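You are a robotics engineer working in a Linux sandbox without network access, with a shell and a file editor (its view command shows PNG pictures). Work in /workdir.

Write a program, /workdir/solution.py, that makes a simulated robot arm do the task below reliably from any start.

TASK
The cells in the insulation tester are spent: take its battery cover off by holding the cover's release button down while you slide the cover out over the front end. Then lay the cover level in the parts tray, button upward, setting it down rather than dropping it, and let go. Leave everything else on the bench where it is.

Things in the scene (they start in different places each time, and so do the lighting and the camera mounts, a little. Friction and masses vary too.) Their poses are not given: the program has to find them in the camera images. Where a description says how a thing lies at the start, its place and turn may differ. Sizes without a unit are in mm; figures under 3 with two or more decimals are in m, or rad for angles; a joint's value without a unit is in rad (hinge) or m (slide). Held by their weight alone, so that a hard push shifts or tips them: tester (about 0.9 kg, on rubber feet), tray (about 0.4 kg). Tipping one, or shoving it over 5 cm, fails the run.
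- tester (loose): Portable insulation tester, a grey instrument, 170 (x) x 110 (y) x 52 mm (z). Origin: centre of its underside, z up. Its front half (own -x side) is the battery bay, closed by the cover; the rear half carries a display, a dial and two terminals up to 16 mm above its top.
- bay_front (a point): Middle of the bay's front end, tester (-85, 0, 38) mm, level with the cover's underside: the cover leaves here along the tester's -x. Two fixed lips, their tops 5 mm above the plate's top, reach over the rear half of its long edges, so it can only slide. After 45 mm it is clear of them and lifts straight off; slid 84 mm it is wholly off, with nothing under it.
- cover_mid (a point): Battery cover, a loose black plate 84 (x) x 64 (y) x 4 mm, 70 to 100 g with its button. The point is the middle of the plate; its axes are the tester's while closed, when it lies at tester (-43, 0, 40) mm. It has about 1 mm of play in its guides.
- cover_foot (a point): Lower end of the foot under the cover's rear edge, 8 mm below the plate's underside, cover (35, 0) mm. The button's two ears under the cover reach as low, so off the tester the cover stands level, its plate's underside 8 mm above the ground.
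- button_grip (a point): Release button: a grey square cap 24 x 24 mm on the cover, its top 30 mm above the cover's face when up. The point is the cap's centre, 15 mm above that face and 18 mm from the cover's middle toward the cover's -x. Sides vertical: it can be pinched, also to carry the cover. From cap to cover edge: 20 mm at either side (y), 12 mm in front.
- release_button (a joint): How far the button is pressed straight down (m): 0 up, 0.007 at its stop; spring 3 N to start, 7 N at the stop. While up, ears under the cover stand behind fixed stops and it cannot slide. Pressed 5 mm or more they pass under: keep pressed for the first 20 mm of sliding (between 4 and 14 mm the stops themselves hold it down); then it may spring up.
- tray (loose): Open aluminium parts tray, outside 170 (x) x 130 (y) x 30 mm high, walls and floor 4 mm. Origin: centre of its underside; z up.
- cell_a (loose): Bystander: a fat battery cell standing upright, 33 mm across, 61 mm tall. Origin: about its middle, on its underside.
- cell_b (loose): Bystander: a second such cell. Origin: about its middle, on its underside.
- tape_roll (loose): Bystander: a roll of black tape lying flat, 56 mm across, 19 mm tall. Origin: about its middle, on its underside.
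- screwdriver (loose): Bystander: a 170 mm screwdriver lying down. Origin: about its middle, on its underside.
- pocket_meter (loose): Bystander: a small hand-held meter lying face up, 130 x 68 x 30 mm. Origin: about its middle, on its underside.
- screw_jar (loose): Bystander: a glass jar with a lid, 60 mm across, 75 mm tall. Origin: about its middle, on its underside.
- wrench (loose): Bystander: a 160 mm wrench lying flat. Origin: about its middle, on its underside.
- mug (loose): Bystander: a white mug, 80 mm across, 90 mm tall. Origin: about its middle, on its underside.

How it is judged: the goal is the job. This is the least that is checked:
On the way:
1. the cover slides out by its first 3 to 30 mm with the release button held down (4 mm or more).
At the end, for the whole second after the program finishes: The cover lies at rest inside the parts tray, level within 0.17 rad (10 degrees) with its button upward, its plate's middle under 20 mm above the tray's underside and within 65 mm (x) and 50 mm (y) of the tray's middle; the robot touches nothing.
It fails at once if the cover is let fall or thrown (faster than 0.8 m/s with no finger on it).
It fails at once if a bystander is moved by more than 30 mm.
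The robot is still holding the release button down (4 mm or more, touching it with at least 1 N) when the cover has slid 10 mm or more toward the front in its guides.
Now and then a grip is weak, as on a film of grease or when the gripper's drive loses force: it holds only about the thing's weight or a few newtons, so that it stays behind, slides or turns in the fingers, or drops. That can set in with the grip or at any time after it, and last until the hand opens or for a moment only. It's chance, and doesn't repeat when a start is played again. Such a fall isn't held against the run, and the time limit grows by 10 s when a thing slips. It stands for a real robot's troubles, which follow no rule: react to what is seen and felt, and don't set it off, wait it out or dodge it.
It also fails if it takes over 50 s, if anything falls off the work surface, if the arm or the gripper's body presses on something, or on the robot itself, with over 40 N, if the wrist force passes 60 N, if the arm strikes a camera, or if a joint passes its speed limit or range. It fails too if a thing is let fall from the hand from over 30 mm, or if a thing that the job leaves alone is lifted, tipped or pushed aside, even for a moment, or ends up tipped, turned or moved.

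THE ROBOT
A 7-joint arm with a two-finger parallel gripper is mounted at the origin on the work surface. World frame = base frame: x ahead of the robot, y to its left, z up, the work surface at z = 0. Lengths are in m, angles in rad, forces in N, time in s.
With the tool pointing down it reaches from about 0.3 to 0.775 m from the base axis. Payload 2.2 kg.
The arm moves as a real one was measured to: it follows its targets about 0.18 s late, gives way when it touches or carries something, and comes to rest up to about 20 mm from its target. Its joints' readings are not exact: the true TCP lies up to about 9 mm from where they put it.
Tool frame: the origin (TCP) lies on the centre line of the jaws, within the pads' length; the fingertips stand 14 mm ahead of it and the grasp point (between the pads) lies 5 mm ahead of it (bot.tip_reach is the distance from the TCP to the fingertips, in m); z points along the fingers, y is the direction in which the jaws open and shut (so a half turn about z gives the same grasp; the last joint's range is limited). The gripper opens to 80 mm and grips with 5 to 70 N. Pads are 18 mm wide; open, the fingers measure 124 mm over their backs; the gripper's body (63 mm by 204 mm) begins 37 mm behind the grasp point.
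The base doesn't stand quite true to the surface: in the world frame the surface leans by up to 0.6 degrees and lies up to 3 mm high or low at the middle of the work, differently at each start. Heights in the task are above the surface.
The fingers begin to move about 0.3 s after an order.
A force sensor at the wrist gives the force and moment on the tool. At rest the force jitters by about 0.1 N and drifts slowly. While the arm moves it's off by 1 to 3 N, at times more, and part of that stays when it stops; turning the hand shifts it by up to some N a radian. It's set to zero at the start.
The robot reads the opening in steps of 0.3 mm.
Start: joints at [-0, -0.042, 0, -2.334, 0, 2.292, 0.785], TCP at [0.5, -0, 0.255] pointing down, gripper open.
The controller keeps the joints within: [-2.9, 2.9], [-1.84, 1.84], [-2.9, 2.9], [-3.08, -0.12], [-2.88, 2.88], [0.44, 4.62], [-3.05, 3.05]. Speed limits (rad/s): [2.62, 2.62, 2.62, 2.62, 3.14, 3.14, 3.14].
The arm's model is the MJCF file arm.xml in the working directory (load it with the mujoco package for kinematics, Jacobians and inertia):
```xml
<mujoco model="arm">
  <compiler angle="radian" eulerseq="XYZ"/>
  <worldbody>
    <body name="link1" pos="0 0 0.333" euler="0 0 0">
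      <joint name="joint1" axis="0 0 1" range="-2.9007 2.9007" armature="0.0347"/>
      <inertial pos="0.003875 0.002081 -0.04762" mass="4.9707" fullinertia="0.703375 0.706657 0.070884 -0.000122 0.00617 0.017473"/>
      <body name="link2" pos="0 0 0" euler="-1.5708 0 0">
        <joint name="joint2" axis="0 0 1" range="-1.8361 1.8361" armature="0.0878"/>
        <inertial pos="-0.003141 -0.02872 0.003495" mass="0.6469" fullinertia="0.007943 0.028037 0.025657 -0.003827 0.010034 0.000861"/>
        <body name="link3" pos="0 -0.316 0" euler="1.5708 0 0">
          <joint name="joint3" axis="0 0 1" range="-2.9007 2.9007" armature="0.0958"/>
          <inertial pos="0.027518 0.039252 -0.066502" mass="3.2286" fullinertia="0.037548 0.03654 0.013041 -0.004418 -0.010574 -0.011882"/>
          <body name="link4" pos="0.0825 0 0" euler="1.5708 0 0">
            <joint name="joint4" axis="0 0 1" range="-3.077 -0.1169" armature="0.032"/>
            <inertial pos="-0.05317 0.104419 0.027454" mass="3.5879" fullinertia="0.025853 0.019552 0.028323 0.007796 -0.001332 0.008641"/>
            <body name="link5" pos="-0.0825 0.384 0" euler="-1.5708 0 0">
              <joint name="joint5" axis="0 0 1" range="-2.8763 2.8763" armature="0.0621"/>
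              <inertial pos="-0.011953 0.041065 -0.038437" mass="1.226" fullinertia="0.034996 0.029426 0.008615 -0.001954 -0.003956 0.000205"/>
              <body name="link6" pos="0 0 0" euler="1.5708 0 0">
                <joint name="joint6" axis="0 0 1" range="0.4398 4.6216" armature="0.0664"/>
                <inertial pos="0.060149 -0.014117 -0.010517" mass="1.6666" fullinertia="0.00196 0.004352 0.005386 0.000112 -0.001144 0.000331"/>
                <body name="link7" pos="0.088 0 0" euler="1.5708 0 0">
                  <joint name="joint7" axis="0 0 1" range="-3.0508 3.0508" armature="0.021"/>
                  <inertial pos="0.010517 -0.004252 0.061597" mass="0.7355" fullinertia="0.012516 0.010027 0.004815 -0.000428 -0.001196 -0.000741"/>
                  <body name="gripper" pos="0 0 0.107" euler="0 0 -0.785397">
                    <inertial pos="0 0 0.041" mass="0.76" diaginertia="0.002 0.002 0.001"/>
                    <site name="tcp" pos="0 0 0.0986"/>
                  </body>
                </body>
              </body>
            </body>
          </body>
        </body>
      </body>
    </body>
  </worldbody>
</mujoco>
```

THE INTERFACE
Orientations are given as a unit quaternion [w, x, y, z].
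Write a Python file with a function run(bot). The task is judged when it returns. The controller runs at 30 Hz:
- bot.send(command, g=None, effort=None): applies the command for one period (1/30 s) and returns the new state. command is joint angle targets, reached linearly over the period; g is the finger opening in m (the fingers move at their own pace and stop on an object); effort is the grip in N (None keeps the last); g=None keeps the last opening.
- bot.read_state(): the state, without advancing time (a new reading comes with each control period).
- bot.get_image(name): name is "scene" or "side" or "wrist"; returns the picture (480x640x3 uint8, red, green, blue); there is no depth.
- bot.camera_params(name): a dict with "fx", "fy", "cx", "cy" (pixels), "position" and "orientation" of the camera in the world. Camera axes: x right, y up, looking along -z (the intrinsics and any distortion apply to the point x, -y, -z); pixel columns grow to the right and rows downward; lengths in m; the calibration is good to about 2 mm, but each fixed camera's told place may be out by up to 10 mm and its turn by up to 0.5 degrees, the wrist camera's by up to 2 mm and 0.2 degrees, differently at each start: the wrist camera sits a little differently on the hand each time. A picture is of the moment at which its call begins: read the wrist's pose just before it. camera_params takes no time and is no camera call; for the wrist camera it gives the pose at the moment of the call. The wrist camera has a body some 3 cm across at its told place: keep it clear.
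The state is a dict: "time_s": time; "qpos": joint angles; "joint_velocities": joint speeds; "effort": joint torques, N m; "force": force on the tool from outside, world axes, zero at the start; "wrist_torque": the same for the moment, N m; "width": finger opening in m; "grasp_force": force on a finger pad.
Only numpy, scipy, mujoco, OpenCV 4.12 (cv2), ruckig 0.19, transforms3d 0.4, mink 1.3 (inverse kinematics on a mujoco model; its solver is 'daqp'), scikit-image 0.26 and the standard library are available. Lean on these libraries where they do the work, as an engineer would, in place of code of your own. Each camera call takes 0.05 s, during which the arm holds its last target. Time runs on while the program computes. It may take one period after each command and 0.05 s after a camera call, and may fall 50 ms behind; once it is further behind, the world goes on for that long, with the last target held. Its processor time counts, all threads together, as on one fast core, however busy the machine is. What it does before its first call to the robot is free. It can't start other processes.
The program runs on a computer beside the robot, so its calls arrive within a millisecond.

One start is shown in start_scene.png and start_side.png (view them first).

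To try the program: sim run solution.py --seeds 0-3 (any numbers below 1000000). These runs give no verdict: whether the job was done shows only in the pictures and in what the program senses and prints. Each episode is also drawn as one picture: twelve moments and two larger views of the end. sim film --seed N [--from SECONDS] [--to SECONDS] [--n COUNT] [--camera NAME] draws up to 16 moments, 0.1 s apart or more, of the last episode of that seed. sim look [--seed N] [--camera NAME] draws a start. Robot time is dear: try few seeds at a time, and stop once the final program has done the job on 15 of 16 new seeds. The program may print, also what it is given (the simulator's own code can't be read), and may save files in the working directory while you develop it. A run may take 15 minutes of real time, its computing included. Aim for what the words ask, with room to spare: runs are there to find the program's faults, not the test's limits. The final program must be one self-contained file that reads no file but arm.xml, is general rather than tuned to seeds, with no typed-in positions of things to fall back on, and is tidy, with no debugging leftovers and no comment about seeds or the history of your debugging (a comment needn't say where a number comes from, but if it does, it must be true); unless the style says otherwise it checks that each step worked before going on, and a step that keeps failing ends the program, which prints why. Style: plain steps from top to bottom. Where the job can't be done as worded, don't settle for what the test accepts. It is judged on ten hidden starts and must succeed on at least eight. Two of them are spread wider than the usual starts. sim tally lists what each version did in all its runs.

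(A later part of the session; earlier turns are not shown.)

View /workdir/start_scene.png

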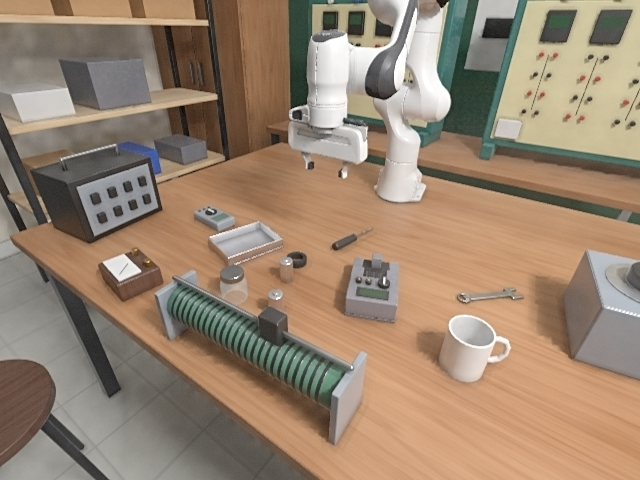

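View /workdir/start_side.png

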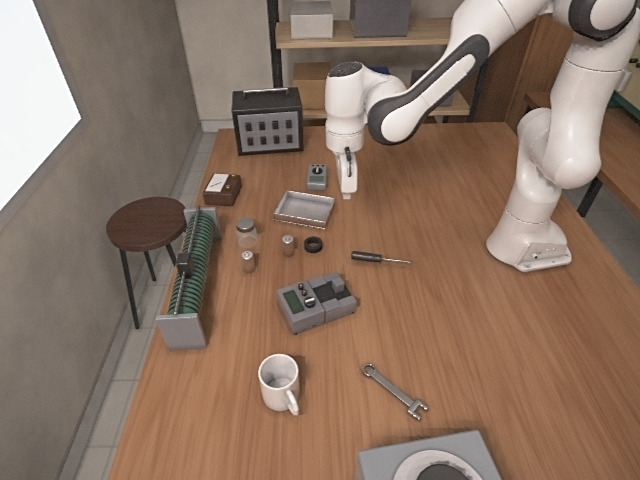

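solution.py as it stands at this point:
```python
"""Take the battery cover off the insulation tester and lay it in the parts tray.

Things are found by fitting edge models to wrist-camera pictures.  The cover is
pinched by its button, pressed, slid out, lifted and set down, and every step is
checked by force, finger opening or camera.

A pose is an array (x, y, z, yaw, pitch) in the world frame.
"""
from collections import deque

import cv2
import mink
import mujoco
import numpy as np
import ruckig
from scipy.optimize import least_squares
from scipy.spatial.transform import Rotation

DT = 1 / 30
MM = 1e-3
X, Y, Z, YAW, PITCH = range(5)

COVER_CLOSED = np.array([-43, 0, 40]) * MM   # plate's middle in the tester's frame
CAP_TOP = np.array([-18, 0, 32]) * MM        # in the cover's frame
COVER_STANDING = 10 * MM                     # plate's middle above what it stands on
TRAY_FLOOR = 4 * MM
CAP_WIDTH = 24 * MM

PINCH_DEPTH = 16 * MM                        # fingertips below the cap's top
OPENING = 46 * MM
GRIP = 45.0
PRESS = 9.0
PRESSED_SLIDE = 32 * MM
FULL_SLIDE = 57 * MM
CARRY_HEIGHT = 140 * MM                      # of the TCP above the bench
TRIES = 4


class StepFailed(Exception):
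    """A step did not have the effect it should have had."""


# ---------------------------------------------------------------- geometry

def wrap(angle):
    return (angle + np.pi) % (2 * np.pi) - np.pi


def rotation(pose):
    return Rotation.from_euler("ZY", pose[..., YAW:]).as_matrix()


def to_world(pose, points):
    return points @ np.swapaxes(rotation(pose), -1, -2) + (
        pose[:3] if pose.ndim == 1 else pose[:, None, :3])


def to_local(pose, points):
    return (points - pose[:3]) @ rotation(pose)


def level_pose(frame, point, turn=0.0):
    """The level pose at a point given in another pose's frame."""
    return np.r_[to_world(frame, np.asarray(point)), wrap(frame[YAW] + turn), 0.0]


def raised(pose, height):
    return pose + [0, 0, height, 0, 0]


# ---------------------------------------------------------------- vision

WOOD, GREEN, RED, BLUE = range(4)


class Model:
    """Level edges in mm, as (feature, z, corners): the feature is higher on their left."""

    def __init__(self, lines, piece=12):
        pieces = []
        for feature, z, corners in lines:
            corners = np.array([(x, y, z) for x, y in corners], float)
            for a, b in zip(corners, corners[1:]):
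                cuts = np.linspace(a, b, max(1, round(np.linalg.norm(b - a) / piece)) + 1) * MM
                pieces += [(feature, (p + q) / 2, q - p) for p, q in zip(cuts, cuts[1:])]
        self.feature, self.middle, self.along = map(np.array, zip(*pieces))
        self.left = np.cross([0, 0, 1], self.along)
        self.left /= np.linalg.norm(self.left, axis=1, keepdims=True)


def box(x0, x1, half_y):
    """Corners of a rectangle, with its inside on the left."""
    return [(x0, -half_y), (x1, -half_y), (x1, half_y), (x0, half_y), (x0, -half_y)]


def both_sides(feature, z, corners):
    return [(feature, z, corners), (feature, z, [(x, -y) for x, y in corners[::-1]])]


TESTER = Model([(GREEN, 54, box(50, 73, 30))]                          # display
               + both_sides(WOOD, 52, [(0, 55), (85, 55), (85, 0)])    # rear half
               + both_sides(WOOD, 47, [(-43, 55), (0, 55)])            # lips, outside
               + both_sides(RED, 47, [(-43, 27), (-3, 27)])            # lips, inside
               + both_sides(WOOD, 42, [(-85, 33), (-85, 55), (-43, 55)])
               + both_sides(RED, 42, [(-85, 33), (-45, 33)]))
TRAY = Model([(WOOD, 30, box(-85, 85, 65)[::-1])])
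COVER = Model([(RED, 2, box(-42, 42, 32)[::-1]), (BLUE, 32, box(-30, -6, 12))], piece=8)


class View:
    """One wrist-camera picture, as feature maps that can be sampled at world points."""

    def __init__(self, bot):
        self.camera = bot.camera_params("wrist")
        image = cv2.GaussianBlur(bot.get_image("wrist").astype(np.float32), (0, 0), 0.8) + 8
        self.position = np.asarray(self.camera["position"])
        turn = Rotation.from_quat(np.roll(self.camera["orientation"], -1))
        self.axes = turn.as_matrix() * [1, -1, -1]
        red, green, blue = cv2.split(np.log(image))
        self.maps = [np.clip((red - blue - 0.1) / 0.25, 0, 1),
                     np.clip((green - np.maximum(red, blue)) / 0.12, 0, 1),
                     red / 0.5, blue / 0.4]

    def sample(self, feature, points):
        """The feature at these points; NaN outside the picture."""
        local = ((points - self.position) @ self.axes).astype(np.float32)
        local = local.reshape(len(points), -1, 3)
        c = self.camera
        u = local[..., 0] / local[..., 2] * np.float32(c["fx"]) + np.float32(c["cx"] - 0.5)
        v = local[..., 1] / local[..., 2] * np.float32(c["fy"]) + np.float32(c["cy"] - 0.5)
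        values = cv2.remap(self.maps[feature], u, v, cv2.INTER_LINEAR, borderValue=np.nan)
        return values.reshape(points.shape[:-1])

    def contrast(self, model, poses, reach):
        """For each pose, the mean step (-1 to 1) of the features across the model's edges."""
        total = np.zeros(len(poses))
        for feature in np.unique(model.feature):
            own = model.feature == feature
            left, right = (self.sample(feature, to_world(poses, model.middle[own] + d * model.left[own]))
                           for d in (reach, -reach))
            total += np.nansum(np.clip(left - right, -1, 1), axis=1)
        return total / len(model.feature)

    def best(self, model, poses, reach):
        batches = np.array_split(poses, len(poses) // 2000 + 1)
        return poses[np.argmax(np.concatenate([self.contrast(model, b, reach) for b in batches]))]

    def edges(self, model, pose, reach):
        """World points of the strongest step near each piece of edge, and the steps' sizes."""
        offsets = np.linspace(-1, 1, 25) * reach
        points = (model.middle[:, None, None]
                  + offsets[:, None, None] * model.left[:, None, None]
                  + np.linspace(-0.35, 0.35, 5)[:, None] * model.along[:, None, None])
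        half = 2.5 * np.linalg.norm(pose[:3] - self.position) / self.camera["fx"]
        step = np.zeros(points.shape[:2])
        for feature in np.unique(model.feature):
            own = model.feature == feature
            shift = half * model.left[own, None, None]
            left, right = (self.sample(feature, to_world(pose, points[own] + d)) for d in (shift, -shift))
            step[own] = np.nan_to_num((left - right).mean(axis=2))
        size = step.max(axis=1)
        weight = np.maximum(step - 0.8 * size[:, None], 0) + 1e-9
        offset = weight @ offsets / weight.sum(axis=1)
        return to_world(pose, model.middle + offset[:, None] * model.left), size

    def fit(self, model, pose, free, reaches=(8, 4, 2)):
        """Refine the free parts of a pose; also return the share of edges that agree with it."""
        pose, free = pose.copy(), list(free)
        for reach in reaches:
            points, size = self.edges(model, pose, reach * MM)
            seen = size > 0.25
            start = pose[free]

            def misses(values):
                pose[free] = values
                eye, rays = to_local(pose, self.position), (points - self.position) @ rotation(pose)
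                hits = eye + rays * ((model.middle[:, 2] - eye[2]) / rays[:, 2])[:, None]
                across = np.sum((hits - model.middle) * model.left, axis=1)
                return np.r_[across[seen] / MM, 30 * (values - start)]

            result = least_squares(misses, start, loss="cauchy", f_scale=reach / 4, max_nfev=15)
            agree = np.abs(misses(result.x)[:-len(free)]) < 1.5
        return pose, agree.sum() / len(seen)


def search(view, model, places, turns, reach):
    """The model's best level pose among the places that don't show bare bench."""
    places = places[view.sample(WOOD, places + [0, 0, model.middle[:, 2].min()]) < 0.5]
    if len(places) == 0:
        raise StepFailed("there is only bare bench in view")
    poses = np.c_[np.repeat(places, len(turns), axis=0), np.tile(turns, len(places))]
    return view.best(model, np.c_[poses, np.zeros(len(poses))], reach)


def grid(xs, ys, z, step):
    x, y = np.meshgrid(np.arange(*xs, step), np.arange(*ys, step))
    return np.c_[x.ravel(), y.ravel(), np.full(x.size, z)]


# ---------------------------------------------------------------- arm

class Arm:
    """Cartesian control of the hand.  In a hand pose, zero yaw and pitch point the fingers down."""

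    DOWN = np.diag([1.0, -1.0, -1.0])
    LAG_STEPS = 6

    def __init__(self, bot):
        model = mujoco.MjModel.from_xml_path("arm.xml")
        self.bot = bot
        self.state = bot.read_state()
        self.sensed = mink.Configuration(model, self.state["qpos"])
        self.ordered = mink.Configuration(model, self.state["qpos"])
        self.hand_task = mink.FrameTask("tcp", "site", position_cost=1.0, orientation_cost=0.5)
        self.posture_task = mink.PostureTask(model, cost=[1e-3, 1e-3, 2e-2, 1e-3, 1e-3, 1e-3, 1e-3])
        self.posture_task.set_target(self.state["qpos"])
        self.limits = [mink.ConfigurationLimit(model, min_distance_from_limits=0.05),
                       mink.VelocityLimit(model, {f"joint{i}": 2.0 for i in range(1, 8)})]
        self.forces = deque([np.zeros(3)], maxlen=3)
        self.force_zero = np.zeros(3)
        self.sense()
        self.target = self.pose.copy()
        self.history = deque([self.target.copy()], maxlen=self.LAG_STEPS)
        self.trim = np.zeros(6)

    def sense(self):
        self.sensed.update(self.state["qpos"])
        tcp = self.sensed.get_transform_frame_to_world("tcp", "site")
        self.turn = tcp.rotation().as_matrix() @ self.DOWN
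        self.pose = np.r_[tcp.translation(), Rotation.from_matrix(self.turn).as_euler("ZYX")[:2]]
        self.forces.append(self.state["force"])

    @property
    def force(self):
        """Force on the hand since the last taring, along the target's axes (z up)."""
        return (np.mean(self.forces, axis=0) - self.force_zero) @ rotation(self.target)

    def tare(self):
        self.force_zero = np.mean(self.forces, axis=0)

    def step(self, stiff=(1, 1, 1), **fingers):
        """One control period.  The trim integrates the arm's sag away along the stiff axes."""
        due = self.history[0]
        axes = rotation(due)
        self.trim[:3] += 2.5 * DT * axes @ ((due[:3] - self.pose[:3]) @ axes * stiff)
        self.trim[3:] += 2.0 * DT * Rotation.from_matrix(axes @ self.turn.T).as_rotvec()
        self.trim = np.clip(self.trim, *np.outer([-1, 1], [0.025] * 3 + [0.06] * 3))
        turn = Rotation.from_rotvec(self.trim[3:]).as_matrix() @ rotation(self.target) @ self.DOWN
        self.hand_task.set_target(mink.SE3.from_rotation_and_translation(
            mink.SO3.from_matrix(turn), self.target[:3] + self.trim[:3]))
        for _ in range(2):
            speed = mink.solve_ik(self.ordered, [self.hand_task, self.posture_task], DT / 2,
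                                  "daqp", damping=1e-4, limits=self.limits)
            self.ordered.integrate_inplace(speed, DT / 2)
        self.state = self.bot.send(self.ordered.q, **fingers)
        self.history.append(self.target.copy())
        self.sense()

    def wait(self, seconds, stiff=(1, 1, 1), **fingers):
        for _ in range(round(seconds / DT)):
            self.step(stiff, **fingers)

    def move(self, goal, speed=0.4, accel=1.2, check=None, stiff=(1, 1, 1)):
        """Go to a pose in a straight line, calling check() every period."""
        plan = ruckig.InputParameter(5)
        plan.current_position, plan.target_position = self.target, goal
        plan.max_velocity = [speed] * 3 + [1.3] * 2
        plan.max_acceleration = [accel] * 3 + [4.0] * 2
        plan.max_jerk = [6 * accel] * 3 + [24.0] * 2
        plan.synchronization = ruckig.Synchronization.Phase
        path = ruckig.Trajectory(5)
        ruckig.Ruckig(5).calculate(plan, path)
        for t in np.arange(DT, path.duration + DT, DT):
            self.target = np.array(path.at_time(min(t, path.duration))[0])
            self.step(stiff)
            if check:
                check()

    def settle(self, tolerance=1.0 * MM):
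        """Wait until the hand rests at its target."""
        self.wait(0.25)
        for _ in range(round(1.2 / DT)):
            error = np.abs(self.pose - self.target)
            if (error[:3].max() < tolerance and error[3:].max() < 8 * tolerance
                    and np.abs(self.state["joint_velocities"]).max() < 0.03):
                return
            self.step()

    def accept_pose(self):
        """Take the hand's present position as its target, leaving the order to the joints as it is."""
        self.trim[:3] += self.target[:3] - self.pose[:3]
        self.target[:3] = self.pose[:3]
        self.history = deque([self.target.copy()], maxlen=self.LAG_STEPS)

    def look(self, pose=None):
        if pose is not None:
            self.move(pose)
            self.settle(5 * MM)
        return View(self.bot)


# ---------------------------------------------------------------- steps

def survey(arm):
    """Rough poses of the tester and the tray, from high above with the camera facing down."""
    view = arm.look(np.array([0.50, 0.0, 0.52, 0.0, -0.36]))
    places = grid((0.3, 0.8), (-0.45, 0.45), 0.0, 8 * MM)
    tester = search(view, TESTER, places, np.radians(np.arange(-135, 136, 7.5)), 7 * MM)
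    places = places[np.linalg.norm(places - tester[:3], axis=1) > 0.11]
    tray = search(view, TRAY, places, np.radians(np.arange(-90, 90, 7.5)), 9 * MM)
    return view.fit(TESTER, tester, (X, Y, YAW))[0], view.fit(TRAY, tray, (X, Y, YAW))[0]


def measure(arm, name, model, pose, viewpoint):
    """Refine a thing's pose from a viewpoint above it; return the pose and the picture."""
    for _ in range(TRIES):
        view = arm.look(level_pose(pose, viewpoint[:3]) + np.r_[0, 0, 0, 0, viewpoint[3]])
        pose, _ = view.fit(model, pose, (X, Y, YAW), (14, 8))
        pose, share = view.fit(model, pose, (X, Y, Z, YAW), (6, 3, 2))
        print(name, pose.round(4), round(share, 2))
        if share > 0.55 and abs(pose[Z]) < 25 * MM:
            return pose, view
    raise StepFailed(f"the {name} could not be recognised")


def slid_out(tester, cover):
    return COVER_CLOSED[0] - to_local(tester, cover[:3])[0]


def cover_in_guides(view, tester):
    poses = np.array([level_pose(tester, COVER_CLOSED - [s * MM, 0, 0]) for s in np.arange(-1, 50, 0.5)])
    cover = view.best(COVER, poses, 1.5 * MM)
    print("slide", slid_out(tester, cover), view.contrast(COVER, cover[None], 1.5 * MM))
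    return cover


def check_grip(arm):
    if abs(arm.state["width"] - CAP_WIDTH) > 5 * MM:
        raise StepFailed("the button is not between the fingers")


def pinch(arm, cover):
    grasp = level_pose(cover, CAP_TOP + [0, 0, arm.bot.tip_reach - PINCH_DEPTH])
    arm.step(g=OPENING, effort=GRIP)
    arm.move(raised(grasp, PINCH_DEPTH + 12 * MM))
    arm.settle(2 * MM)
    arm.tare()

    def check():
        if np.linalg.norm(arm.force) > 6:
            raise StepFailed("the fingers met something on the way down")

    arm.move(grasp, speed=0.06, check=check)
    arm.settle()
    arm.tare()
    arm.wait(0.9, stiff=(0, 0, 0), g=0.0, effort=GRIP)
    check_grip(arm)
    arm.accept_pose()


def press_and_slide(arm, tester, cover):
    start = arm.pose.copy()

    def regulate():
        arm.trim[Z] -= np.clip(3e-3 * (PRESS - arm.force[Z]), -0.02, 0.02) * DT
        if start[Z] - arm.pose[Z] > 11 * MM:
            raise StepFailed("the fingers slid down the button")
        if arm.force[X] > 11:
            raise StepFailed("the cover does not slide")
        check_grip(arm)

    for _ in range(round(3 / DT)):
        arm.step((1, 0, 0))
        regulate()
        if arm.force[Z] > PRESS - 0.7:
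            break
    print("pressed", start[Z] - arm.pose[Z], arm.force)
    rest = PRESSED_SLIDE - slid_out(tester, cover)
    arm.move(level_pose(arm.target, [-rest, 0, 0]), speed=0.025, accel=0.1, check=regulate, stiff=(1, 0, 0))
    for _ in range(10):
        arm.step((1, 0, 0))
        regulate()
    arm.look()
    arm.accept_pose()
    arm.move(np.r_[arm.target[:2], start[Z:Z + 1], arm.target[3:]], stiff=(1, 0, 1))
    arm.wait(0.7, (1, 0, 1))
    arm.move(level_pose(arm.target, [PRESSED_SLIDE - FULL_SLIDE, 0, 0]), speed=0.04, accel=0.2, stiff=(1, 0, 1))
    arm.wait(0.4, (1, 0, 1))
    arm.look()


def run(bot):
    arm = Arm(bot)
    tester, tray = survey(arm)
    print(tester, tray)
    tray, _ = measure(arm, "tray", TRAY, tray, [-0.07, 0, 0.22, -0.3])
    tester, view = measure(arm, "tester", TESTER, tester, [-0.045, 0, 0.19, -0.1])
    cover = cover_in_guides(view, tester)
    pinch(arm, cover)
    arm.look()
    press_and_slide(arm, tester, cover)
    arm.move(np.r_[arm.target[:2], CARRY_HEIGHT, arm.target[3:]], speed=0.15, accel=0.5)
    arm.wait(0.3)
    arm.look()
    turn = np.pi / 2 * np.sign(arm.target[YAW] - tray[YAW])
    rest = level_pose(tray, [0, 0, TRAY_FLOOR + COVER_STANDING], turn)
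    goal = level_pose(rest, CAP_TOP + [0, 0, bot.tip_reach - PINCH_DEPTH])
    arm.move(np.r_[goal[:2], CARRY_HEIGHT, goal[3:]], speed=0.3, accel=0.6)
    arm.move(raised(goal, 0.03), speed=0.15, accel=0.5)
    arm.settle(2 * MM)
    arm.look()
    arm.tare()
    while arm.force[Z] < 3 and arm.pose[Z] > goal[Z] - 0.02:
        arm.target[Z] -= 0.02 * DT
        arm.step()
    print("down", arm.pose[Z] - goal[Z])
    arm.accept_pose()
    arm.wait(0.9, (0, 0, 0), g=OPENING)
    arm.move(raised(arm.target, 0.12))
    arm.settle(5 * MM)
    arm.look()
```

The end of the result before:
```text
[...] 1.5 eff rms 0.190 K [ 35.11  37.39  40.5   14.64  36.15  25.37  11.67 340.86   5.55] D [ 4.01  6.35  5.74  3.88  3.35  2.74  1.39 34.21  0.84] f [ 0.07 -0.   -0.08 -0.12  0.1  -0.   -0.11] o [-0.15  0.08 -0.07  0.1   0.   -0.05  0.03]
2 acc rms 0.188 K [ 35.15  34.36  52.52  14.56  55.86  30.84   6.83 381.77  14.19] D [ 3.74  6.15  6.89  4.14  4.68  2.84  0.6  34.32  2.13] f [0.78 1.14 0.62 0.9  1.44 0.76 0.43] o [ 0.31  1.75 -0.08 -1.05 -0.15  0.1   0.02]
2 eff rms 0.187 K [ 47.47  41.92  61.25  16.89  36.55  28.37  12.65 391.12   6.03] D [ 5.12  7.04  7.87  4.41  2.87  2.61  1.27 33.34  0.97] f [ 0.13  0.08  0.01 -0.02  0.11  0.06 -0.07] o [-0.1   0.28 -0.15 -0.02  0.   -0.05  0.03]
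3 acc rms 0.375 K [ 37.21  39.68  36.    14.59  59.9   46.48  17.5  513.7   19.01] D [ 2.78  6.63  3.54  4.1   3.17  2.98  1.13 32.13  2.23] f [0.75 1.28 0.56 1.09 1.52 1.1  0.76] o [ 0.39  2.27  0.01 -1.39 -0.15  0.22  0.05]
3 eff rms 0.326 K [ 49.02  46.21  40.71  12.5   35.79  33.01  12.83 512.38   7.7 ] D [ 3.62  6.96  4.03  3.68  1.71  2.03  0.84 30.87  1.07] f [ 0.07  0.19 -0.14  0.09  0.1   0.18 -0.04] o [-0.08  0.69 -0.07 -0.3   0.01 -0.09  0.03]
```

```bash
cd /workdir; cat > fake.py <<'E'
import numpy as np,mujoco,pickle,glob
Kq=np.array([40,30,50,25,35,25,10.]);Kx=np.array([400,400,400,15,15,15.]);Dq=np.array([4,6,5,5,3,2,1.]);Dx=np.array([37,37,37,2,2,2.])
class Fake:
    tip_reach=.0136
    def __init__(s,fr=(.6,1.1,.55,1.0,.95,.6,.35),off=(0,1.5,0,-.9,0,0,0),delay=.05,env=None):
        s.m=mujoco.MjModel.from_xml_path('arm.xml'); s.d=mujoco.MjData(s.m); s.m.opt.timestep=1/600; s.m.opt.gravity[:]=0
        s.m.dof_frictionloss[:]=fr; s.m.dof_solimp[:,0]=.99;s.m.dof_solimp[:,1]=.999; s.m.dof_armature[:]+=.05; s.off=np.array(off)
        s.d.qpos[:]=[0,-.0384,0,-2.3348,0,2.2926,.7854]; s.c=s.d.qpos.copy(); s.buf=[s.c]*int(delay*600); s.env=env; s.F=np.zeros(3); s.log=[]
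        mujoco.mj_forward(s.m,s.d)
    def read_state(s): return dict(time_s=s.d.time,qpos=s.d.qpos.copy(),joint_velocities=s.d.qvel.copy(),force=s.F+np.random.randn(3)*.15,width=.024,grasp_force=45)
    def send(s,q,g=None,effort=None):
        J=np.zeros((6,7)); m,d=s.m,s.d
        for k in range(20):
            s.buf.append(s.c+(q-s.c)*(k+1)/20); e=s.buf.pop(0)-d.qpos
            mujoco.mj_jacSite(m,d,J[:3],J[3:],0)
            if s.env: s.F=s.env(d.site_xpos[0],J[:3]@d.qvel)
            d.qfrc_applied[:]=Kq*e-Dq*d.qvel+J.T@(Kx*(J@e)-Dx*(J@d.qvel))+s.off+J[:3].T@s.F
            mujoco.mj_step(m,d)
        s.c=np.array(q); s.log.append(d.site_xpos[0].copy()); return s.read_state()
if __name__=='__main__':
    from scipy.optimize import least_squares
    log=pickle.load(open('data/r_18897434.pkl','rb'))[1][:300]
    def res(x):
        b=Fake(x[:7],x[7:14],DL); r=[]
        for l in log:
            while b.d.time<l[1]['time_s']-1.5/30: b.send(b.c)
            b.send(l[0]); r.append(np.r_[b.log[-1]-l[5][:3],.1*(b.d.qpos-l[1]['qpos'])])
        return np.array(r)*1e3
    for DL in (.02,.035,.05):
        x=np.r_[.6,1.1,.55,1.0,.95,.6,.35,0.01,1.5,0.01,-.9,0.01,0.01,0.01]; print(DL,res(x).std(0).round(2))
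E
python fake.py
```

```text
0.02 [ 4.04  8.45 12.27  2.5   1.24  1.92  0.8   0.75  1.43  2.81]
0.035 [3.4  6.86 9.94 1.9  0.85 1.51 0.63 0.55 1.06 2.06]
0.05 [2.77 5.27 7.61 1.32 0.48 1.12 0.47 0.38 0.72 1.37]
```

```bash
cd /workdir; sed -i 's/for DL in (.02,.035,.05)/for DL in (.065,.08,.095,.11)/' fake.py; python fake.py
```

```text
0.065 [2.15 3.7  5.28 0.77 0.25 0.78 0.37 0.33 0.47 0.87]
0.08 [1.55 2.18 2.97 0.46 0.47 0.61 0.36 0.44 0.47 0.96]
0.095 [1.04 0.99 0.89 0.77 0.84 0.72 0.45 0.63 0.72 1.53]
0.11 [0.8  1.55 1.95 1.31 1.23 1.03 0.6  0.85 1.06 2.24]
```

```bash
cd /workdir; cat > tune.py <<'E'
import numpy as np, itertools, sys
from multiprocessing import Pool
import solution as S
from solution import *
from fake import Fake
class A(Arm):
    def __init__(s,b,par):
        s.par=par; s.LAG_STEPS=par[1]; super().__init__(b); s.history.extend([s.target.copy()]*20)
    def step(self,stiff=(1,1,1),**f):
        n,_,P,I,gate=self.par
        H=np.array(self.history); due=H[:n].mean(0)
        v=np.abs((H[-1]-H[0])*[1,1,1,.3,.3]).max()/(len(H)*DT); g=1/(1+(v/gate)**2)
        axes=rotation(due)
        e=np.r_[axes@((due[:3]-self.pose[:3])@axes*stiff),Rotation.from_matrix(axes@self.turn.T).as_rotvec()]
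        self.trim+=I*g*DT*e
        o=self.trim+P*e
        turn = Rotation.from_rotvec(o[3:]).as_matrix() @ rotation(self.target) @ self.DOWN
        self.hand_task.set_target(mink.SE3.from_rotation_and_translation(mink.SO3.from_matrix(turn), self.target[:3] + o[:3]))
        for _ in range(2):
            speed = mink.solve_ik(self.ordered, [self.hand_task, self.posture_task], DT / 2,"daqp", damping=1e-4, limits=self.limits)
            self.ordered.integrate_inplace(speed, DT / 2)
        self.state = self.bot.send(self.ordered.q); self.history.append(self.target.copy()); self.sense()
def ev(par):
    b=Fake(delay=.09); a=A(b,par); out=[]
    for g,sp,ac in (([.5,0,.52,0,-.36],.4,1),([.55,-.12,.22,.15,-.3],.4,1),([.49,.16,.19,-.4,-.1],.4,1),([.47,.17,.11,-.4,0],.4,.6),([.47,.17,.08,-.4,0],.06,.3),([.42,.19,.08,-.4,0],.04,.2),([.42,.19,.14,-.4,0],.15,.5),([.64,-.1,.14,-1.4,0],.3,.6),([.64,-.1,.08,-1.4,0],.15,.5)):
        g=np.array(g); p0=a.target[:3].copy(); b.log=[]; a.move(g,sp,ac); n=len(b.log); a.wait(1.3)
        L=np.array(b.log); u=(g[:3]-p0)/np.linalg.norm(g[:3]-p0); e=L-g[:3]; al=e@u; lat=np.linalg.norm(e-np.outer(al,u),axis=1)
        en=np.abs(e[n:]).max(1); bad=np.nonzero(en>.002)[0]
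        out.append((al.max()*1e3,lat.max()*1e3,(bad[-1]+1)*DT if len(bad) else 0,en[-8:].max()*1e3))
    return np.array(out)
if __name__=='__main__':
    np.set_printoptions(precision=1,suppress=True,linewidth=200)
    ps=[(1,6,0,2.5,10)]+[(n,L,P,I,g) for n,L in ((1,6),(3,8),(5,9),(7,10),(7,11)) for P in (0,.4,.8) for I in (2,3.5) for g in (.03,10)]
    R=Pool(4).map(ev,ps)
    for p,r in sorted(zip(ps,R),key=lambda x:x[1][:,2].mean())[:22]+[(ps[0],R[0])]: print(p,'settle %.2f'%r[:,2].mean(),'over',r[:,0],'lat',r[3:,1],'fin %.1f'%r[:,3].max())
E
OMP_NUM_THREADS=1 python tune.py
```

```text
(3, 8, 0.8, 3.5, 0.03) settle 0.42 over [-0.1  4.4  0.2  4.7  1.4  0.2  4.6  0.5  3.3] lat [3.2 5.5 6.5 4.2 4.1 3.4] fin 1.2
(1, 6, 0.8, 3.5, 0.03) settle 0.43 over [0.4 7.  1.9 5.7 3.1 0.8 7.  0.8 5.9] lat [3.3 3.6 3.6 3.8 7.5 3.8] fin 1.6
(7, 11, 0.8, 3.5, 10) settle 0.45 over [ 0.2  0.  -0.   4.6  3.8  0.7  6.5  1.4  4.8] lat [7.1 4.4 2.9 3.7 5.8 3.5] fin 2.1
(5, 9, 0.4, 3.5, 0.03) settle 0.47 over [0.4 2.3 0.2 2.6 1.5 0.1 4.  0.8 1.4] lat [3.6 6.  5.9 3.5 5.3 3.3] fin 2.8
(7, 11, 0.8, 2, 0.03) settle 0.47 over [-1.   0.4 -0.5  0.6 -0.3 -0.6  2.  -0.8  1.3] lat [2.4 4.5 6.1 2.6 6.6 2.5] fin 2.0
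(3, 8, 0.4, 3.5, 0.03) settle 0.47 over [ 0.3  2.6 -0.4  2.5  1.4  0.2  4.   0.6  1.5] lat [3.8 6.1 6.  3.5 5.3 3.6] fin 2.8
(7, 11, 0.8, 3.5, 0.03) settle 0.48 over [-0.4 -0.1 -0.   0.3  0.5  0.2  2.1  0.5  1.2] lat [2.8 4.8 6.3 2.7 4.4 3.3] fin 1.7
(5, 9, 0.8, 3.5, 0.03) settle 0.50 over [ 0.1  4.  -0.1  4.2  1.2  0.2  4.4  0.5  3.3] lat [3.2 5.5 6.5 3.8 4.2 3.4] fin 1.4
(7, 10, 0.8, 3.5, 0.03) settle 0.50 over [0.1 3.5 0.1 3.8 0.6 0.2 4.1 0.5 3.1] lat [3.1 5.6 6.5 3.4 4.4 3.5] fin 1.3
(1, 6, 0.4, 3.5, 0.03) settle 0.50 over [0.2 5.  3.9 3.9 2.5 0.9 5.7 2.3 3.3] lat [4.7 4.8 7.3 4.6 4.9 5.4] fin 1.8
(3, 8, 0.8, 2, 0.03) settle 0.53 over [-0.6  4.8 -0.   4.   1.1 -0.5  4.9 -0.6  3.4] lat [3.  4.2 5.9 3.4 4.6 2.9] fin 2.8
(1, 6, 0.8, 2, 0.03) settle 0.54 over [-0.2  6.9  0.9  6.1  2.1 -0.4  6.6 -0.2  5.7] lat [3.5 4.3 4.9 4.6 4.5 3.5] fin 2.3
(7, 10, 0.4, 3.5, 0.03) settle 0.57 over [0.6 2.  0.3 2.7 1.5 0.1 4.  0.8 1.4] lat [3.  6.  5.9 3.4 5.2 3.5] fin 2.9
(7, 10, 0.8, 3.5, 10) settle 0.58 over [ 0.9  2.   1.9  9.6  3.9  0.7 11.7  2.4  7.8] lat [6.6 4.5 2.9 4.2 9.7 5.7] fin 2.1
(7, 10, 0.8, 2, 0.03) settle 0.59 over [-0.8  3.5 -0.3  3.4  0.5 -0.6  4.1 -0.8  2.8] lat [3.2 4.2 6.  2.9 4.9 3. ] fin 2.7
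(5, 9, 0.8, 2, 0.03) settle 0.61 over [-0.7  4.3 -0.3  3.9  0.9 -0.5  4.6 -0.7  3.1] lat [3.3 4.2 5.9 3.2 4.7 2.8] fin 2.9
(5, 9, 0.8, 3.5, 10) settle 0.61 over [ 1.2  2.6  2.5 10.1  4.1  1.3 12.2  2.2  8. ] lat [6.7 4.5 2.5 4.4 9.8 5.7] fin 2.1
(3, 8, 0.8, 3.5, 10) settle 0.62 over [ 1.4  3.   3.1 11.   3.9  1.5 12.5  2.1  8.4] lat [6.8 4.1 2.4 4.4 9.7 5.6] fin 2.1
(5, 9, 0, 3.5, 0.03) settle 0.63 over [1.9 2.9 2.8 0.4 2.  0.9 1.1 0.3 0.7] lat [ 6.2  1.7  3.9  4.4 17.8  2.5] fin 3.7
(5, 9, 0.8, 2, 10) settle 0.64 over [1.4 6.3 1.4 6.6 3.4 0.3 7.8 1.4 7.7] lat [2.6 4.  3.9 4.8 4.9 4.8] fin 2.9
(3, 8, 0.8, 2, 10) settle 0.64 over [1.7 6.7 2.3 7.1 3.5 0.4 8.2 1.4 8.1] lat [2.7 3.9 3.7 4.7 4.9 5.1] fin 3.2
(3, 8, 0, 3.5, 0.03) settle 0.64 over [1.9 2.9 2.6 0.3 2.1 0.9 1.3 0.4 0.7] lat [ 6.   1.8  3.5  4.4 18.2  3.2] fin 3.6
(1, 6, 0, 2.5, 10) settle 1.19 over [21.7 24.3 15.3 13.5  5.3  2.5 11.9 12.9 10.8] lat [ 3.5  3.7  2.8  4.2 11.4  6.8] fin 3.3
```

```bash
cd /workdir; cp solution.py v1.py; cat > edit.py <<'E'
s=open('v1.py').read()
head=s[:s.index('# ---------------------------------------------------------------- arm')]
head=head.replace("A pose is an array (x, y, z, yaw, pitch) in the world frame.","A pose is an array (x, y, z, yaw, pitch, roll) in the world frame.")
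head=head.replace("X, Y, Z, YAW, PITCH = range(5)","X, Y, Z, YAW, PITCH, ROLL = range(6)")
head=head.replace('"ZY", pose','"ZYX", pose')
head=head.replace("CAP_WIDTH = 24 * MM\n","CAP_WIDTH = 24 * MM\nBUTTON_TRAVEL = 7 * MM\n").replace("PRESSED_SLIDE = 32 * MM","PRESSED_SLIDE = 32 * MM\nCLEAR_SLIDE = 48 * MM").replace("TRIES = 4","TRIES = 5")
a=head.index("def level_pose"); b=head.index("# ---------------------------------------------------------------- vision")
head=head[:a]+'''def compose(frame, point, yaw=0.0, pitch=0.0):
    """The world pose of a point and a turn given in another pose's frame."""
    turn = Rotation.from_euler("ZYX", frame[YAW:]) * Rotation.from_euler("ZY", [yaw, pitch])
    return np.r_[to_world(frame, np.asarray(point, float)), turn.as_euler("ZYX")]


def level(pose, z=None):
    """The pose without its tilt, at another height if one is given."""
    return np.array([pose[X], pose[Y], pose[Z] if z is None else z, pose[YAW], 0.0, 0.0])


def tilt(pose):
    return np.arccos(rotation(pose)[2, 2].clip(-1, 1))


def grid(*axes):
    """All combinations of the axes' values, one to a row."""
    return np.stack(np.meshgrid(*axes, indexing="ij"), axis=-1).reshape(-1, len(axes)).astype(float)


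'''+head[b:]
head=head.replace('''COVER = Model([(RED, 2, box(-42, 42, 32)[::-1]), (BLUE, 32, box(-30, -6, 12))], piece=8)
''','''PLATE_EDGES = (RED, 2, box(-42, 42, 32)[::-1])
COVER = Model([PLATE_EDGES, (BLUE, 32, box(-30, -6, 12))], piece=8)
COVER_PRESSED = Model([PLATE_EDGES, (BLUE, 25, box(-30, -6, 12))], piece=8)
''')
a=head.index("def search(")
head=head[:a]+'''def search(view, model, places, turns, reach):
    """The model's best pose among these turns and those of the places that don't show bare bench."""
    places = places[view.sample(WOOD, places + [0, 0, model.middle[:, 2].min()]) < 0.5]
    if len(places) == 0:
        raise StepFailed("there is only bare bench in view")
    poses = np.c_[np.repeat(places, len(turns), axis=0), np.tile(turns, (len(places), 1))]
    return view.best(model, poses, reach)


'''
tail='''# ---------------------------------------------------------------- arm

class Arm:
    """Cartesian control of the hand.  A hand pose without tilt points the fingers straight down.

    Each axis of the hand either tracks the target or, where `push` gives a force for it, yields
    until that force acts on the hand.
    """

    DOWN = np.diag([1.0, -1.0, -1.0])
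    FREE = (None, None, None)

    def __init__(self, bot):
        model = mujoco.MjModel.from_xml_path("arm.xml")
        self.bot = bot
        self.state = bot.read_state()
        self.sensed = mink.Configuration(model, self.state["qpos"])
        self.ordered = mink.Configuration(model, self.state["qpos"])
        self.hand_task = mink.FrameTask("tcp", "site", position_cost=1.0, orientation_cost=0.5)
        self.posture_task = mink.PostureTask(model, cost=[1e-3, 1e-3, 2e-2, 1e-3, 1e-3, 1e-3, 1e-3])
        self.posture_task.set_target(self.state["qpos"])
        self.limits = [mink.ConfigurationLimit(model, min_distance_from_limits=0.05),
                       mink.VelocityLimit(model, {f"joint{i}": 1.8 for i in range(1, 8)})]
        self.forces = deque(maxlen=3)
        self.force_zero = np.zeros(3)
        self.sense()
        self.target = self.pose.copy()
        self.history = deque([self.target.copy()] * 11, maxlen=11)
        self.trim = np.zeros(6)
        self.offset = np.zeros(6)
        self.push = self.FREE

    def sense(self):
        self.sensed.update(self.state["qpos"])
        tcp = self.sensed.get_transform_frame_to_world("tcp", "site")
        self.turn = tcp.rotation().as_matrix() @ self.DOWN
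        self.pose = np.r_[tcp.translation(), Rotation.from_matrix(self.turn).as_euler("ZYX")]
        self.forces.append(self.state["force"])

    @property
    def force(self):
        """Force on the hand since the last taring, along the target's axes (z up the fingers)."""
        return (np.mean(self.forces, axis=0) - self.force_zero) @ rotation(self.target)

    def tare(self):
        self.force_zero = np.mean(self.forces, axis=0)

    def step(self, **fingers):
        """One control period: order the target plus an offset that makes up for sag and friction."""
        past = np.array(self.history)
        due = past[:7].mean(axis=0)                  # where the lagging arm should be by now
        axes = rotation(due)
        tracked = np.array([push is None for push in self.push])
        error = np.r_[axes @ ((due[:3] - self.pose[:3]) @ axes * tracked),
                      Rotation.from_matrix(axes @ self.turn.T).as_rotvec()]
        speed = np.abs((past[-1] - past[0]) * [1, 1, 1, 0.3, 0.3, 0.3]).max() / (len(past) * DT)
        self.trim += 3.2 * DT * error / (1 + (speed / 0.03) ** 2)
        excess = np.array([0.0 if push is None else f - push for f, push in zip(self.force, self.push)])
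        self.trim[:3] += DT * axes @ np.clip(5e-3 * excess, -0.03, 0.03)
        self.trim = np.clip(self.trim, *np.outer([-1, 1], [0.035] * 3 + [0.06] * 3))
        self.offset = self.trim + 0.7 * error

        turn = Rotation.from_rotvec(self.offset[3:]).as_matrix() @ rotation(self.target) @ self.DOWN
        self.hand_task.set_target(mink.SE3.from_rotation_and_translation(
            mink.SO3.from_matrix(turn), self.target[:3] + self.offset[:3]))
        for _ in range(2):
            rates = mink.solve_ik(self.ordered, [self.hand_task, self.posture_task], DT / 2,
                                  "daqp", damping=1e-4, limits=self.limits)
            self.ordered.integrate_inplace(rates, DT / 2)
        self.state = self.bot.send(self.ordered.q, **fingers)
        self.history.append(self.target.copy())
        self.sense()

    def restart(self, push=FREE):
        """Aim at the hand's present place, without a jump in the order, and set the forces to yield to."""
        self.trim[:3] = self.target[:3] + self.offset[:3] - self.pose[:3]
        self.offset[:3] = self.trim[:3]
        self.target[:3] = self.pose[:3]
        self.history.extend([self.target.copy()] * len(self.history))
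        self.push = push

    def halt(self):
        """Abandon a move: stay where the hand is and take the load off it."""
        self.target = self.pose.copy()
        self.trim[:3] = self.offset[:3] = 0.0
        self.restart()

    def wait(self, seconds, check=None, **fingers):
        for _ in range(round(seconds / DT)):
            self.step(**fingers)
            if check:
                check()

    def move(self, goal, speed=0.4, accel=1.0, check=None):
        """Go to a pose in a straight line, calling check() every period."""
        plan = ruckig.InputParameter(6)
        plan.current_position, plan.target_position = self.target, goal
        plan.max_velocity = [speed] * 3 + [1.1] * 3
        plan.max_acceleration = [accel] * 3 + [3.0] * 3
        plan.max_jerk = [6 * accel] * 3 + [18.0] * 3
        plan.synchronization = ruckig.Synchronization.Phase
        path = ruckig.Trajectory(6)
        ruckig.Ruckig(6).calculate(plan, path)
        for t in np.arange(DT, path.duration + DT, DT):
            self.target = np.array(path.at_time(min(t, path.duration))[0])
            self.wait(DT, check)

    def settle(self, tolerance, check=None):
        """Wait, but not for long, until the hand rests at its target."""
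        self.wait(0.2, check)
        for _ in range(round(1.2 / DT)):
            error = np.abs(self.pose - self.target)
            if (error[:3].max() < tolerance and error[3:].max() < 8 * tolerance
                    and np.abs(self.state["joint_velocities"]).max() < 0.04):
                return
            self.wait(DT, check)

    def look(self, pose):
        self.move(pose)
        self.settle(8 * MM)
        return View(self.bot)


# ---------------------------------------------------------------- finding things

def survey(arm):
    """Rough poses of the tester and the tray, from high above with the camera facing down."""
    view = arm.look(np.array([0.48, 0.0, 0.54, 0.0, -0.36, 0.0]))
    places = grid(np.arange(0.3, 0.8, 8 * MM), np.arange(-0.45, 0.45, 8 * MM), 0)
    tester = search(view, TESTER, places, grid(np.arange(-2.4, 2.4, 0.12), 0, 0), 7 * MM)
    places = places[np.linalg.norm(places - tester[:3], axis=1) > 0.11]
    tray = search(view, TRAY, places, grid(np.arange(-1.56, 1.6, 0.12), 0, 0), 9 * MM)
    return view.fit(TESTER, tester, (X, Y, YAW))[0], view.fit(TRAY, tray, (X, Y, YAW))[0]


def measure(arm, name, model, pose, viewpoint, pitch):
    """Refine a thing's pose from a viewpoint in its frame; return the pose and the picture."""
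    for _ in range(3):
        view = arm.look(compose(pose, viewpoint, pitch=pitch))
        pose, _ = view.fit(model, pose, (X, Y, YAW), (14, 8))
        pose, share = view.fit(model, pose, (X, Y, Z, YAW), (6, 3, 2))
        print(name, pose.round(4), round(share, 2)) #DBG
        if share > 0.55 and abs(pose[Z]) < 25 * MM:
            return pose, view
    raise StepFailed(f"the {name} could not be recognised")


def slid_out(tester, cover):
    return COVER_CLOSED[X] - to_local(tester, cover[:3])[X]


def in_guides(tester, cover):
    along, across, up = to_local(tester, cover[:3]) - COVER_CLOSED
    return -CLEAR_SLIDE < along < 6 * MM and abs(across) < 5 * MM and abs(up) < 6 * MM


def find_cover_on_tester(arm, tester):
    """The tester's pose, and the cover's if it is in the guides (else None)."""
    tester, view = measure(arm, "tester", TESTER, tester, [-0.045, 0, 0.19], -0.1)
    slides = grid(np.arange(-47, 1, 0.5) * MM, 0, 0)
    cover = view.best(COVER, np.array([compose(tester, COVER_CLOSED + s) for s in slides]), 1.5 * MM)
    score = view.contrast(COVER, cover[None], 1.5 * MM)[0]
    print("slide", slid_out(tester, cover), score) #DBG
    return tester, cover if score > 0.3 else None


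def find_loose_cover(arm, bench):
    """The cover's pose, level or leaning, wherever it has come to lie near the hand."""
    near = level(arm.target, bench)
    for height in (0.17, 0.30):
        view = arm.look(compose(near, [-0.04, 0, height], pitch=-0.3))
        span = np.arange(-0.5 * height, 0.5 * height, 5 * MM)
        places = grid(near[X] + span, near[Y] + span, bench + np.array([12, 40]) * MM)
        cover = search(view, COVER, places, grid(np.arange(-np.pi, np.pi, 0.13), 0, 0), 4 * MM)
        cover, share = view.fit(COVER, cover, range(6))
        print("loose", cover.round(4), share) #DBG
        if share > 0.6:
            return cover
    raise StepFailed("the cover is nowhere to be seen with its button up")


def grasp_point(arm):
    """Where the TCP is in the cover's frame when it pinches the button."""
    return CAP_TOP + [0, 0, arm.bot.tip_reach - PINCH_DEPTH]


def see_held_cover(arm, model=COVER):
    """The cover's pose, which may have slipped or turned in the fingers (None if unclear)."""
    view, hand = View(arm.bot), arm.pose
    pivots = np.array([compose(hand, [0, 0, 0], pitch=p) for p in np.arange(-0.4, 0.9, 0.04)])
    slips = grid(np.arange(-4, 15, 2) * MM, 0, np.arange(-12, 15, 2) * MM) - grasp_point(arm)
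    poses = np.c_[to_world(pivots, slips).reshape(-1, 3), np.repeat(pivots[:, 3:], len(slips), axis=0)]
    cover, share = view.fit(model, view.best(model, poses, 2.5 * MM), (X, Y, Z, YAW, PITCH), (4, 2))
    print("held %.1f" % arm.state["time_s"], ((to_local(cover, hand[:3]) - grasp_point(arm)) * 1e3).round(1), (cover - hand)[3:].round(3), round(share, 2)) #DBG
    return cover if share > 0.45 else None


def lies_in_tray(tray, cover):
    x, y, z = np.abs(to_local(tray, cover[:3]))
    return x < 55 * MM and y < 40 * MM and z < 21 * MM and tilt(cover) < 0.14


# ---------------------------------------------------------------- handling the cover

def check_grip(arm):
    if abs(arm.state["width"] - CAP_WIDTH) > 6 * MM:
        raise StepFailed("the button is not between the fingers")


def pinch(arm, cover):
    """Come down over the button and close the fingers on its sides."""
    def check():
        if np.linalg.norm(arm.force) > 6:
            raise StepFailed("the hand met something on the way to the button")

    grasp = compose(cover, grasp_point(arm))
    arm.step(g=OPENING, effort=GRIP)
    arm.move(compose(grasp, [0, 0, PINCH_DEPTH + 12 * MM]), accel=0.6)
    arm.settle(3 * MM)
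    arm.tare()
    arm.move(grasp, speed=0.06, accel=0.3, check=check)
    arm.settle(1.2 * MM, check)
    arm.tare()
    arm.restart(push=(0, 0, 0))
    arm.wait(0.8, g=0.0)
    check_grip(arm)


def slide_to(arm, tester, cover, distance, speed, check):
    """Draw the cover along its guides until it is this far out."""
    way = (slid_out(tester, cover) - distance) * rotation(tester)[:, X]
    arm.move(arm.target + np.r_[way, 0, 0, 0], speed=speed, accel=0.2, check=check)
    arm.wait(0.4, check)


def unlatch(arm, tester, cover):
    """Press the button to its stop and keep it there while the cover slides past the catch."""
    top = arm.pose[Z]

    def check():
        check_grip(arm)
        if top - arm.pose[Z] > BUTTON_TRAVEL + 3.5 * MM:
            raise StepFailed("the fingers slid down the button")
        if arm.force[X] > 10:
            raise StepFailed("the cover does not slide")

    arm.restart(push=(0, 0, PRESS))
    for _ in range(round(4 / DT)):
        arm.wait(DT, check)
        if arm.force[Z] > PRESS - 0.7:
            break
    else:
        raise StepFailed("the button does not reach its stop")
    print("pressed %.1f" % arm.state["time_s"], round(top - arm.pose[Z], 4), arm.force.round(1)) #DBG
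    arm.restart(push=(None, 0, PRESS))
    slide_to(arm, tester, cover, PRESSED_SLIDE, 0.03, check)
    cover = see_held_cover(arm, COVER_PRESSED)
    if cover is None or slid_out(tester, cover) < PRESSED_SLIDE - 8 * MM:
        raise StepFailed("the cover stayed behind")
    print("unlatched", slid_out(tester, cover), round(top - arm.pose[Z], 4), arm.force.round(1)) #DBG
    return cover


def slide_clear(arm, tester, cover):
    """Let the button up and draw the cover out from under the lips."""
    def check():
        check_grip(arm)
        if arm.force[X] > 10:
            raise StepFailed("the cover jams in its guides")

    arm.restart(push=(None, 0, 0))
    arm.wait(0.3, check)
    for _ in range(2):
        slide_to(arm, tester, cover, FULL_SLIDE, 0.04, check)
        cover = see_held_cover(arm)
        if cover is None:
            break
        print("clear", slid_out(tester, cover), arm.force.round(1)) #DBG
        if slid_out(tester, cover) > CLEAR_SLIDE:
            return
    raise StepFailed("the cover did not come clear of the lips")


def lift(arm, bench):
    def check():
        check_grip(arm)
        if arm.force[Z] < -6.5:
            raise StepFailed("the cover is caught")

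    arm.restart()
    arm.move(level(arm.target, bench + CARRY_HEIGHT), speed=0.15, accel=0.4, check=check)


def carry(arm, tray):
    """Bring the cover over the tray, crosswise, so that the hand's long body stays over the tray too."""
    yaws = tray[YAW] + np.array([-1, 1]) * np.pi / 2
    yaw = yaws[np.argmin(np.abs(yaws - (arm.target[YAW] + np.arctan2(tray[Y], tray[X]) + 0.3) / 2))]
    rest = compose(tray, [-10 * MM, 0, TRAY_FLOOR + COVER_STANDING], yaw - tray[YAW])
    goal = compose(rest, grasp_point(arm))
    arm.move(level(goal, arm.target[Z]), speed=0.3, accel=0.6, check=lambda: check_grip(arm))
    arm.wait(0.2)
    return goal


def set_down(arm, goal):
    """Lower the cover until the tray's floor carries it."""
    def check():
        check_grip(arm)

    cover = see_held_cover(arm)
    hang = 0.0
    if cover is not None:
        corners = to_world(cover, grid([-42, 42], [-32, 32], -10) * MM)
        hang = max(0.0, arm.pose[Z] - corners[:, Z].min() - grasp_point(arm)[Z] - COVER_STANDING)
    arm.move(level(goal, goal[Z] + hang + 14 * MM), speed=0.12, accel=0.4, check=check)
    arm.settle(3 * MM, check)
    arm.tare()
    while arm.force[Z] < 2.5 or arm.pose[Z] > goal[Z] + 5 * MM:
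        if arm.force[Z] > 2.5:
            arm.step(effort=6.0)       # touching early: slacken the grip so that the cover can right itself
        if arm.force[Z] > 8 or arm.pose[Z] < goal[Z] - 10 * MM:
            break
        arm.target[Z] -= 0.025 * DT
        arm.wait(DT, check)
    print("down %.1f" % arm.state["time_s"], round(arm.pose[Z] - goal[Z], 4), round(hang, 4)) #DBG


def let_go(arm):
    """Unload the hand, open it and draw it back along the fingers."""
    arm.halt()
    arm.wait(0.7, g=OPENING)
    arm.move(compose(arm.target, [0, 0, 0.05]), speed=0.2)


def remove_cover(arm):
    tester, tray = survey(arm)
    tray, _ = measure(arm, "tray", TRAY, tray, [-0.07, 0, 0.22], -0.3)
    tester, cover = find_cover_on_tester(arm, tester)
    if cover is None:
        raise StepFailed("the cover is not on the tester")
    bench = (tester[Z] + tray[Z]) / 2

    latched = True
    for _ in range(TRIES):
        try:
            pinch(arm, cover)
            if in_guides(tester, cover):
                if latched:
                    cover = unlatch(arm, tester, cover)
                    latched = False
                slide_clear(arm, tester, cover)
            lift(arm, bench)
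            set_down(arm, carry(arm, tray))
        except StepFailed as failure:
            print(f"{arm.state['time_s']:.1f} s: {failure}; letting go to look again")
        at_bay = np.linalg.norm(to_local(tester, arm.pose[:3]) - [-0.09, 0, 0.07]) < 0.04
        let_go(arm)

        cover = None
        if at_bay:
            tester, cover = find_cover_on_tester(arm, tester)
        if cover is None:
            cover = find_loose_cover(arm, bench)
        if lies_in_tray(tray, cover):
            return
    raise StepFailed(f"the cover is still not in the tray after {TRIES} tries")


def run(bot):
    try:
        remove_cover(Arm(bot))
        print("Done: the cover lies level in the tray.")
    except StepFailed as failure:
        print(f"Stopped: {failure}.")
'''
open('src.py','w').write(head+tail)
E
python edit.py; cat src.py wrap.py > dev.py; sim run dev.py --seeds 2-5
```

```text
seed 2: ran (23.82 s, 1.17 s of it while the program computed)
  peaks (forces smoothed over 0.04 s; joint_speed as a share of its limit): {'wrist_N': 12.31, 'joint_speed': 0.48}
  printed:
    tray [ 0.6562 -0.1223  0.0067 -0.3849  0.      0.    ] 1.0
    tester [ 0.6867  0.1546  0.0074 -0.3565  0.      0.    ] 0.96
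    slide -0.0005000000000000282 0.5338352719942728
    pressed 10.6 0.0074 [-1.6 -0.6  9. ]
    held 12.3 [-10.5   3.6   5.6] [0.009 0.709 0.001] 0.58
    unlatched 0.04960038973558407 0.0078 [2.7 0.1 8.8]
    held 13.7 [4.3 1.5 4.7] [ 0.012  0.326 -0.   ] 0.58
    clear 0.05640663911447904 [0.2 0.2 0.7]
    held 16.9 [2.1 1.2 3.4] [ 0.003 -0.017  0.   ] 0.79
    down 19.4 -0.0015 0.0038
    loose [ 0.6493 -0.1241  0.0114  1.19    0.0262 -0.0247] 0.9791666666666666
    Done: the cover lies level in the tray.
    data/r_19204003.pkl
seed 3: ran (31.47 s, 1.25 s of it while the program computed)
  peaks (forces smoothed over 0.04 s; joint_speed as a share of its limit): {'wrist_N': 11.22, 'joint_speed': 0.5}
  printed:
    tray [ 0.6088  0.1561  0.0084 -0.2985  0.      0.    ] 1.0
    tester [ 0.5435 -0.1226  0.0058  0.0373  0.      0.    ] 0.94
    slide -0.0004999999999999657 0.4494919975598653
    pressed 9.9 0.0073 [-1.8  1.4  9.1]
    held 11.7 [-1.4  1.7 -0.2] [ 0.012 -0.299 -0.   ] 0.54
    11.7 s: the cover stayed behind; letting go to look again
    tester [ 0.5428 -0.123   0.0059  0.038   0.      0.    ] 0.86
    slide 0.0245 0.5119816263516744
    pressed 18.5 0.0074 [-1.4  1.1  8.5]
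    held 19.5 [ 1.   0.3 -8.9] [-0.044  0.199 -0.   ] 0.5
    unlatched 0.030625795042406916 0.0075 [ 2.8 -0.9  8.1]
    held 21.3 [-12.5  -0.1  19.4] [0.003 0.822 0.001] 0.6
    clear 0.08774938027884704 [ 0.1 -0.5 -0.8]
    held 24.3 [-12.8   1.1  13.9] [ 0.001 -0.243 -0.   ] 0.6
    down 27.0 0.0008 0.0152
    loose [ 0.6032  0.1517  0.0235  1.2859 -0.0175 -0.0568] 0.8958333333333334
    Done: the cover lies level in the tray.
    data/r_19207978.pkl
seed 4: ran (24.34 s, 1.29 s of it while the program computed)
  peaks (forces smoothed over 0.04 s; joint_speed as a share of its limit): {'wrist_N': 11.8, 'joint_speed': 0.5}
  printed:
    tray [ 0.5898 -0.1412  0.011  -0.2877  0.      0.    ] 1.0
    tester [ 0.6087  0.1707  0.0082 -0.3628  0.      0.    ] 1.0
    slide -0.0005000000000000004 0.43578827381134033
    pressed 10.7 0.0073 [-0.8 -0.9  9. ]
    held 12.5 [7.5 0.3 7.7] [0.01  0.288 0.   ] 0.52
    unlatched 0.04900536914632169 0.0075 [2.3 0.1 8.9]
    held 13.8 [3.2 1.5 4.9] [ 0.013  0.336 -0.   ] 0.54
    clear 0.056375670120647946 [0.2 0.3 0.4]
    held 17.1 [-15.6   1.6   8.1] [ 0.017 -0.115 -0.   ] 0.71
    down 19.9 -0.0024 0.0089
    loose [ 0.5835 -0.1441  0.0155  1.2918  0.0389 -0.0178] 0.9791666666666666
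    Done: the cover lies level in the tray.
    data/r_19203771.pkl
seed 5: ran (33.96 s, 1.21 s of it while the program computed)
  peaks (forces smoothed over 0.04 s; joint_speed as a share of its limit): {'wrist_N': 11.97, 'joint_speed': 0.48}
  printed:
    tray [ 0.6285  0.3313  0.0103 -0.385   0.      0.    ] 0.98
    tester [ 0.6738 -0.2498  0.0038 -0.2002  0.      0.    ] 1.0
    slide -0.0004999999999999935 0.5117350618044535
    pressed 11.2 0.0073 [-2.2  0.8  8.7]
    held 13.0 [-10.1  -1.5  28.3] [-0.     0.757 -0.001] 0.52
    unlatched 0.06747858435415688 0.0078 [ 2.9 -0.2  8.7]
    held 14.4 [-12.9   0.5  18.7] [ 0.006  0.783 -0.   ] 0.58
    clear 0.05443409224577881 [ 0.2 -0.1 -1.2]
    15.0 s: the cover is caught; letting go to look again
    tester [ 0.6707 -0.2489  0.0041 -0.2043  0.      0.    ] 0.99
    slide 0.017999999999999995 0.4578886032104492
    held 23.3 [7.3 2.  4.9] [ 0.01  -0.135 -0.   ] 0.65
    clear 0.05854185199264481 [ 0.1 -0.1 -0.1]
    held 27.1 [5.8 1.7 3.6] [0.009 0.002 0.   ] 0.75
    down 29.5 -0.0019 0.0037
    loose [0.6199 0.3265 0.0281 1.1912 0.071  0.032 ] 0.875
    Done: the cover lies level in the tray.
    data/r_19210026.pkl
seed 2 drawn, picture: /workdir/pics/film_8_2.png
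seed 3 drawn, picture: /workdir/pics/film_8_3.png
seed 4 drawn, picture: /workdir/pics/film_8_4.png
seed 5 drawn, picture: /workdir/pics/film_8_5.png
4 run
```

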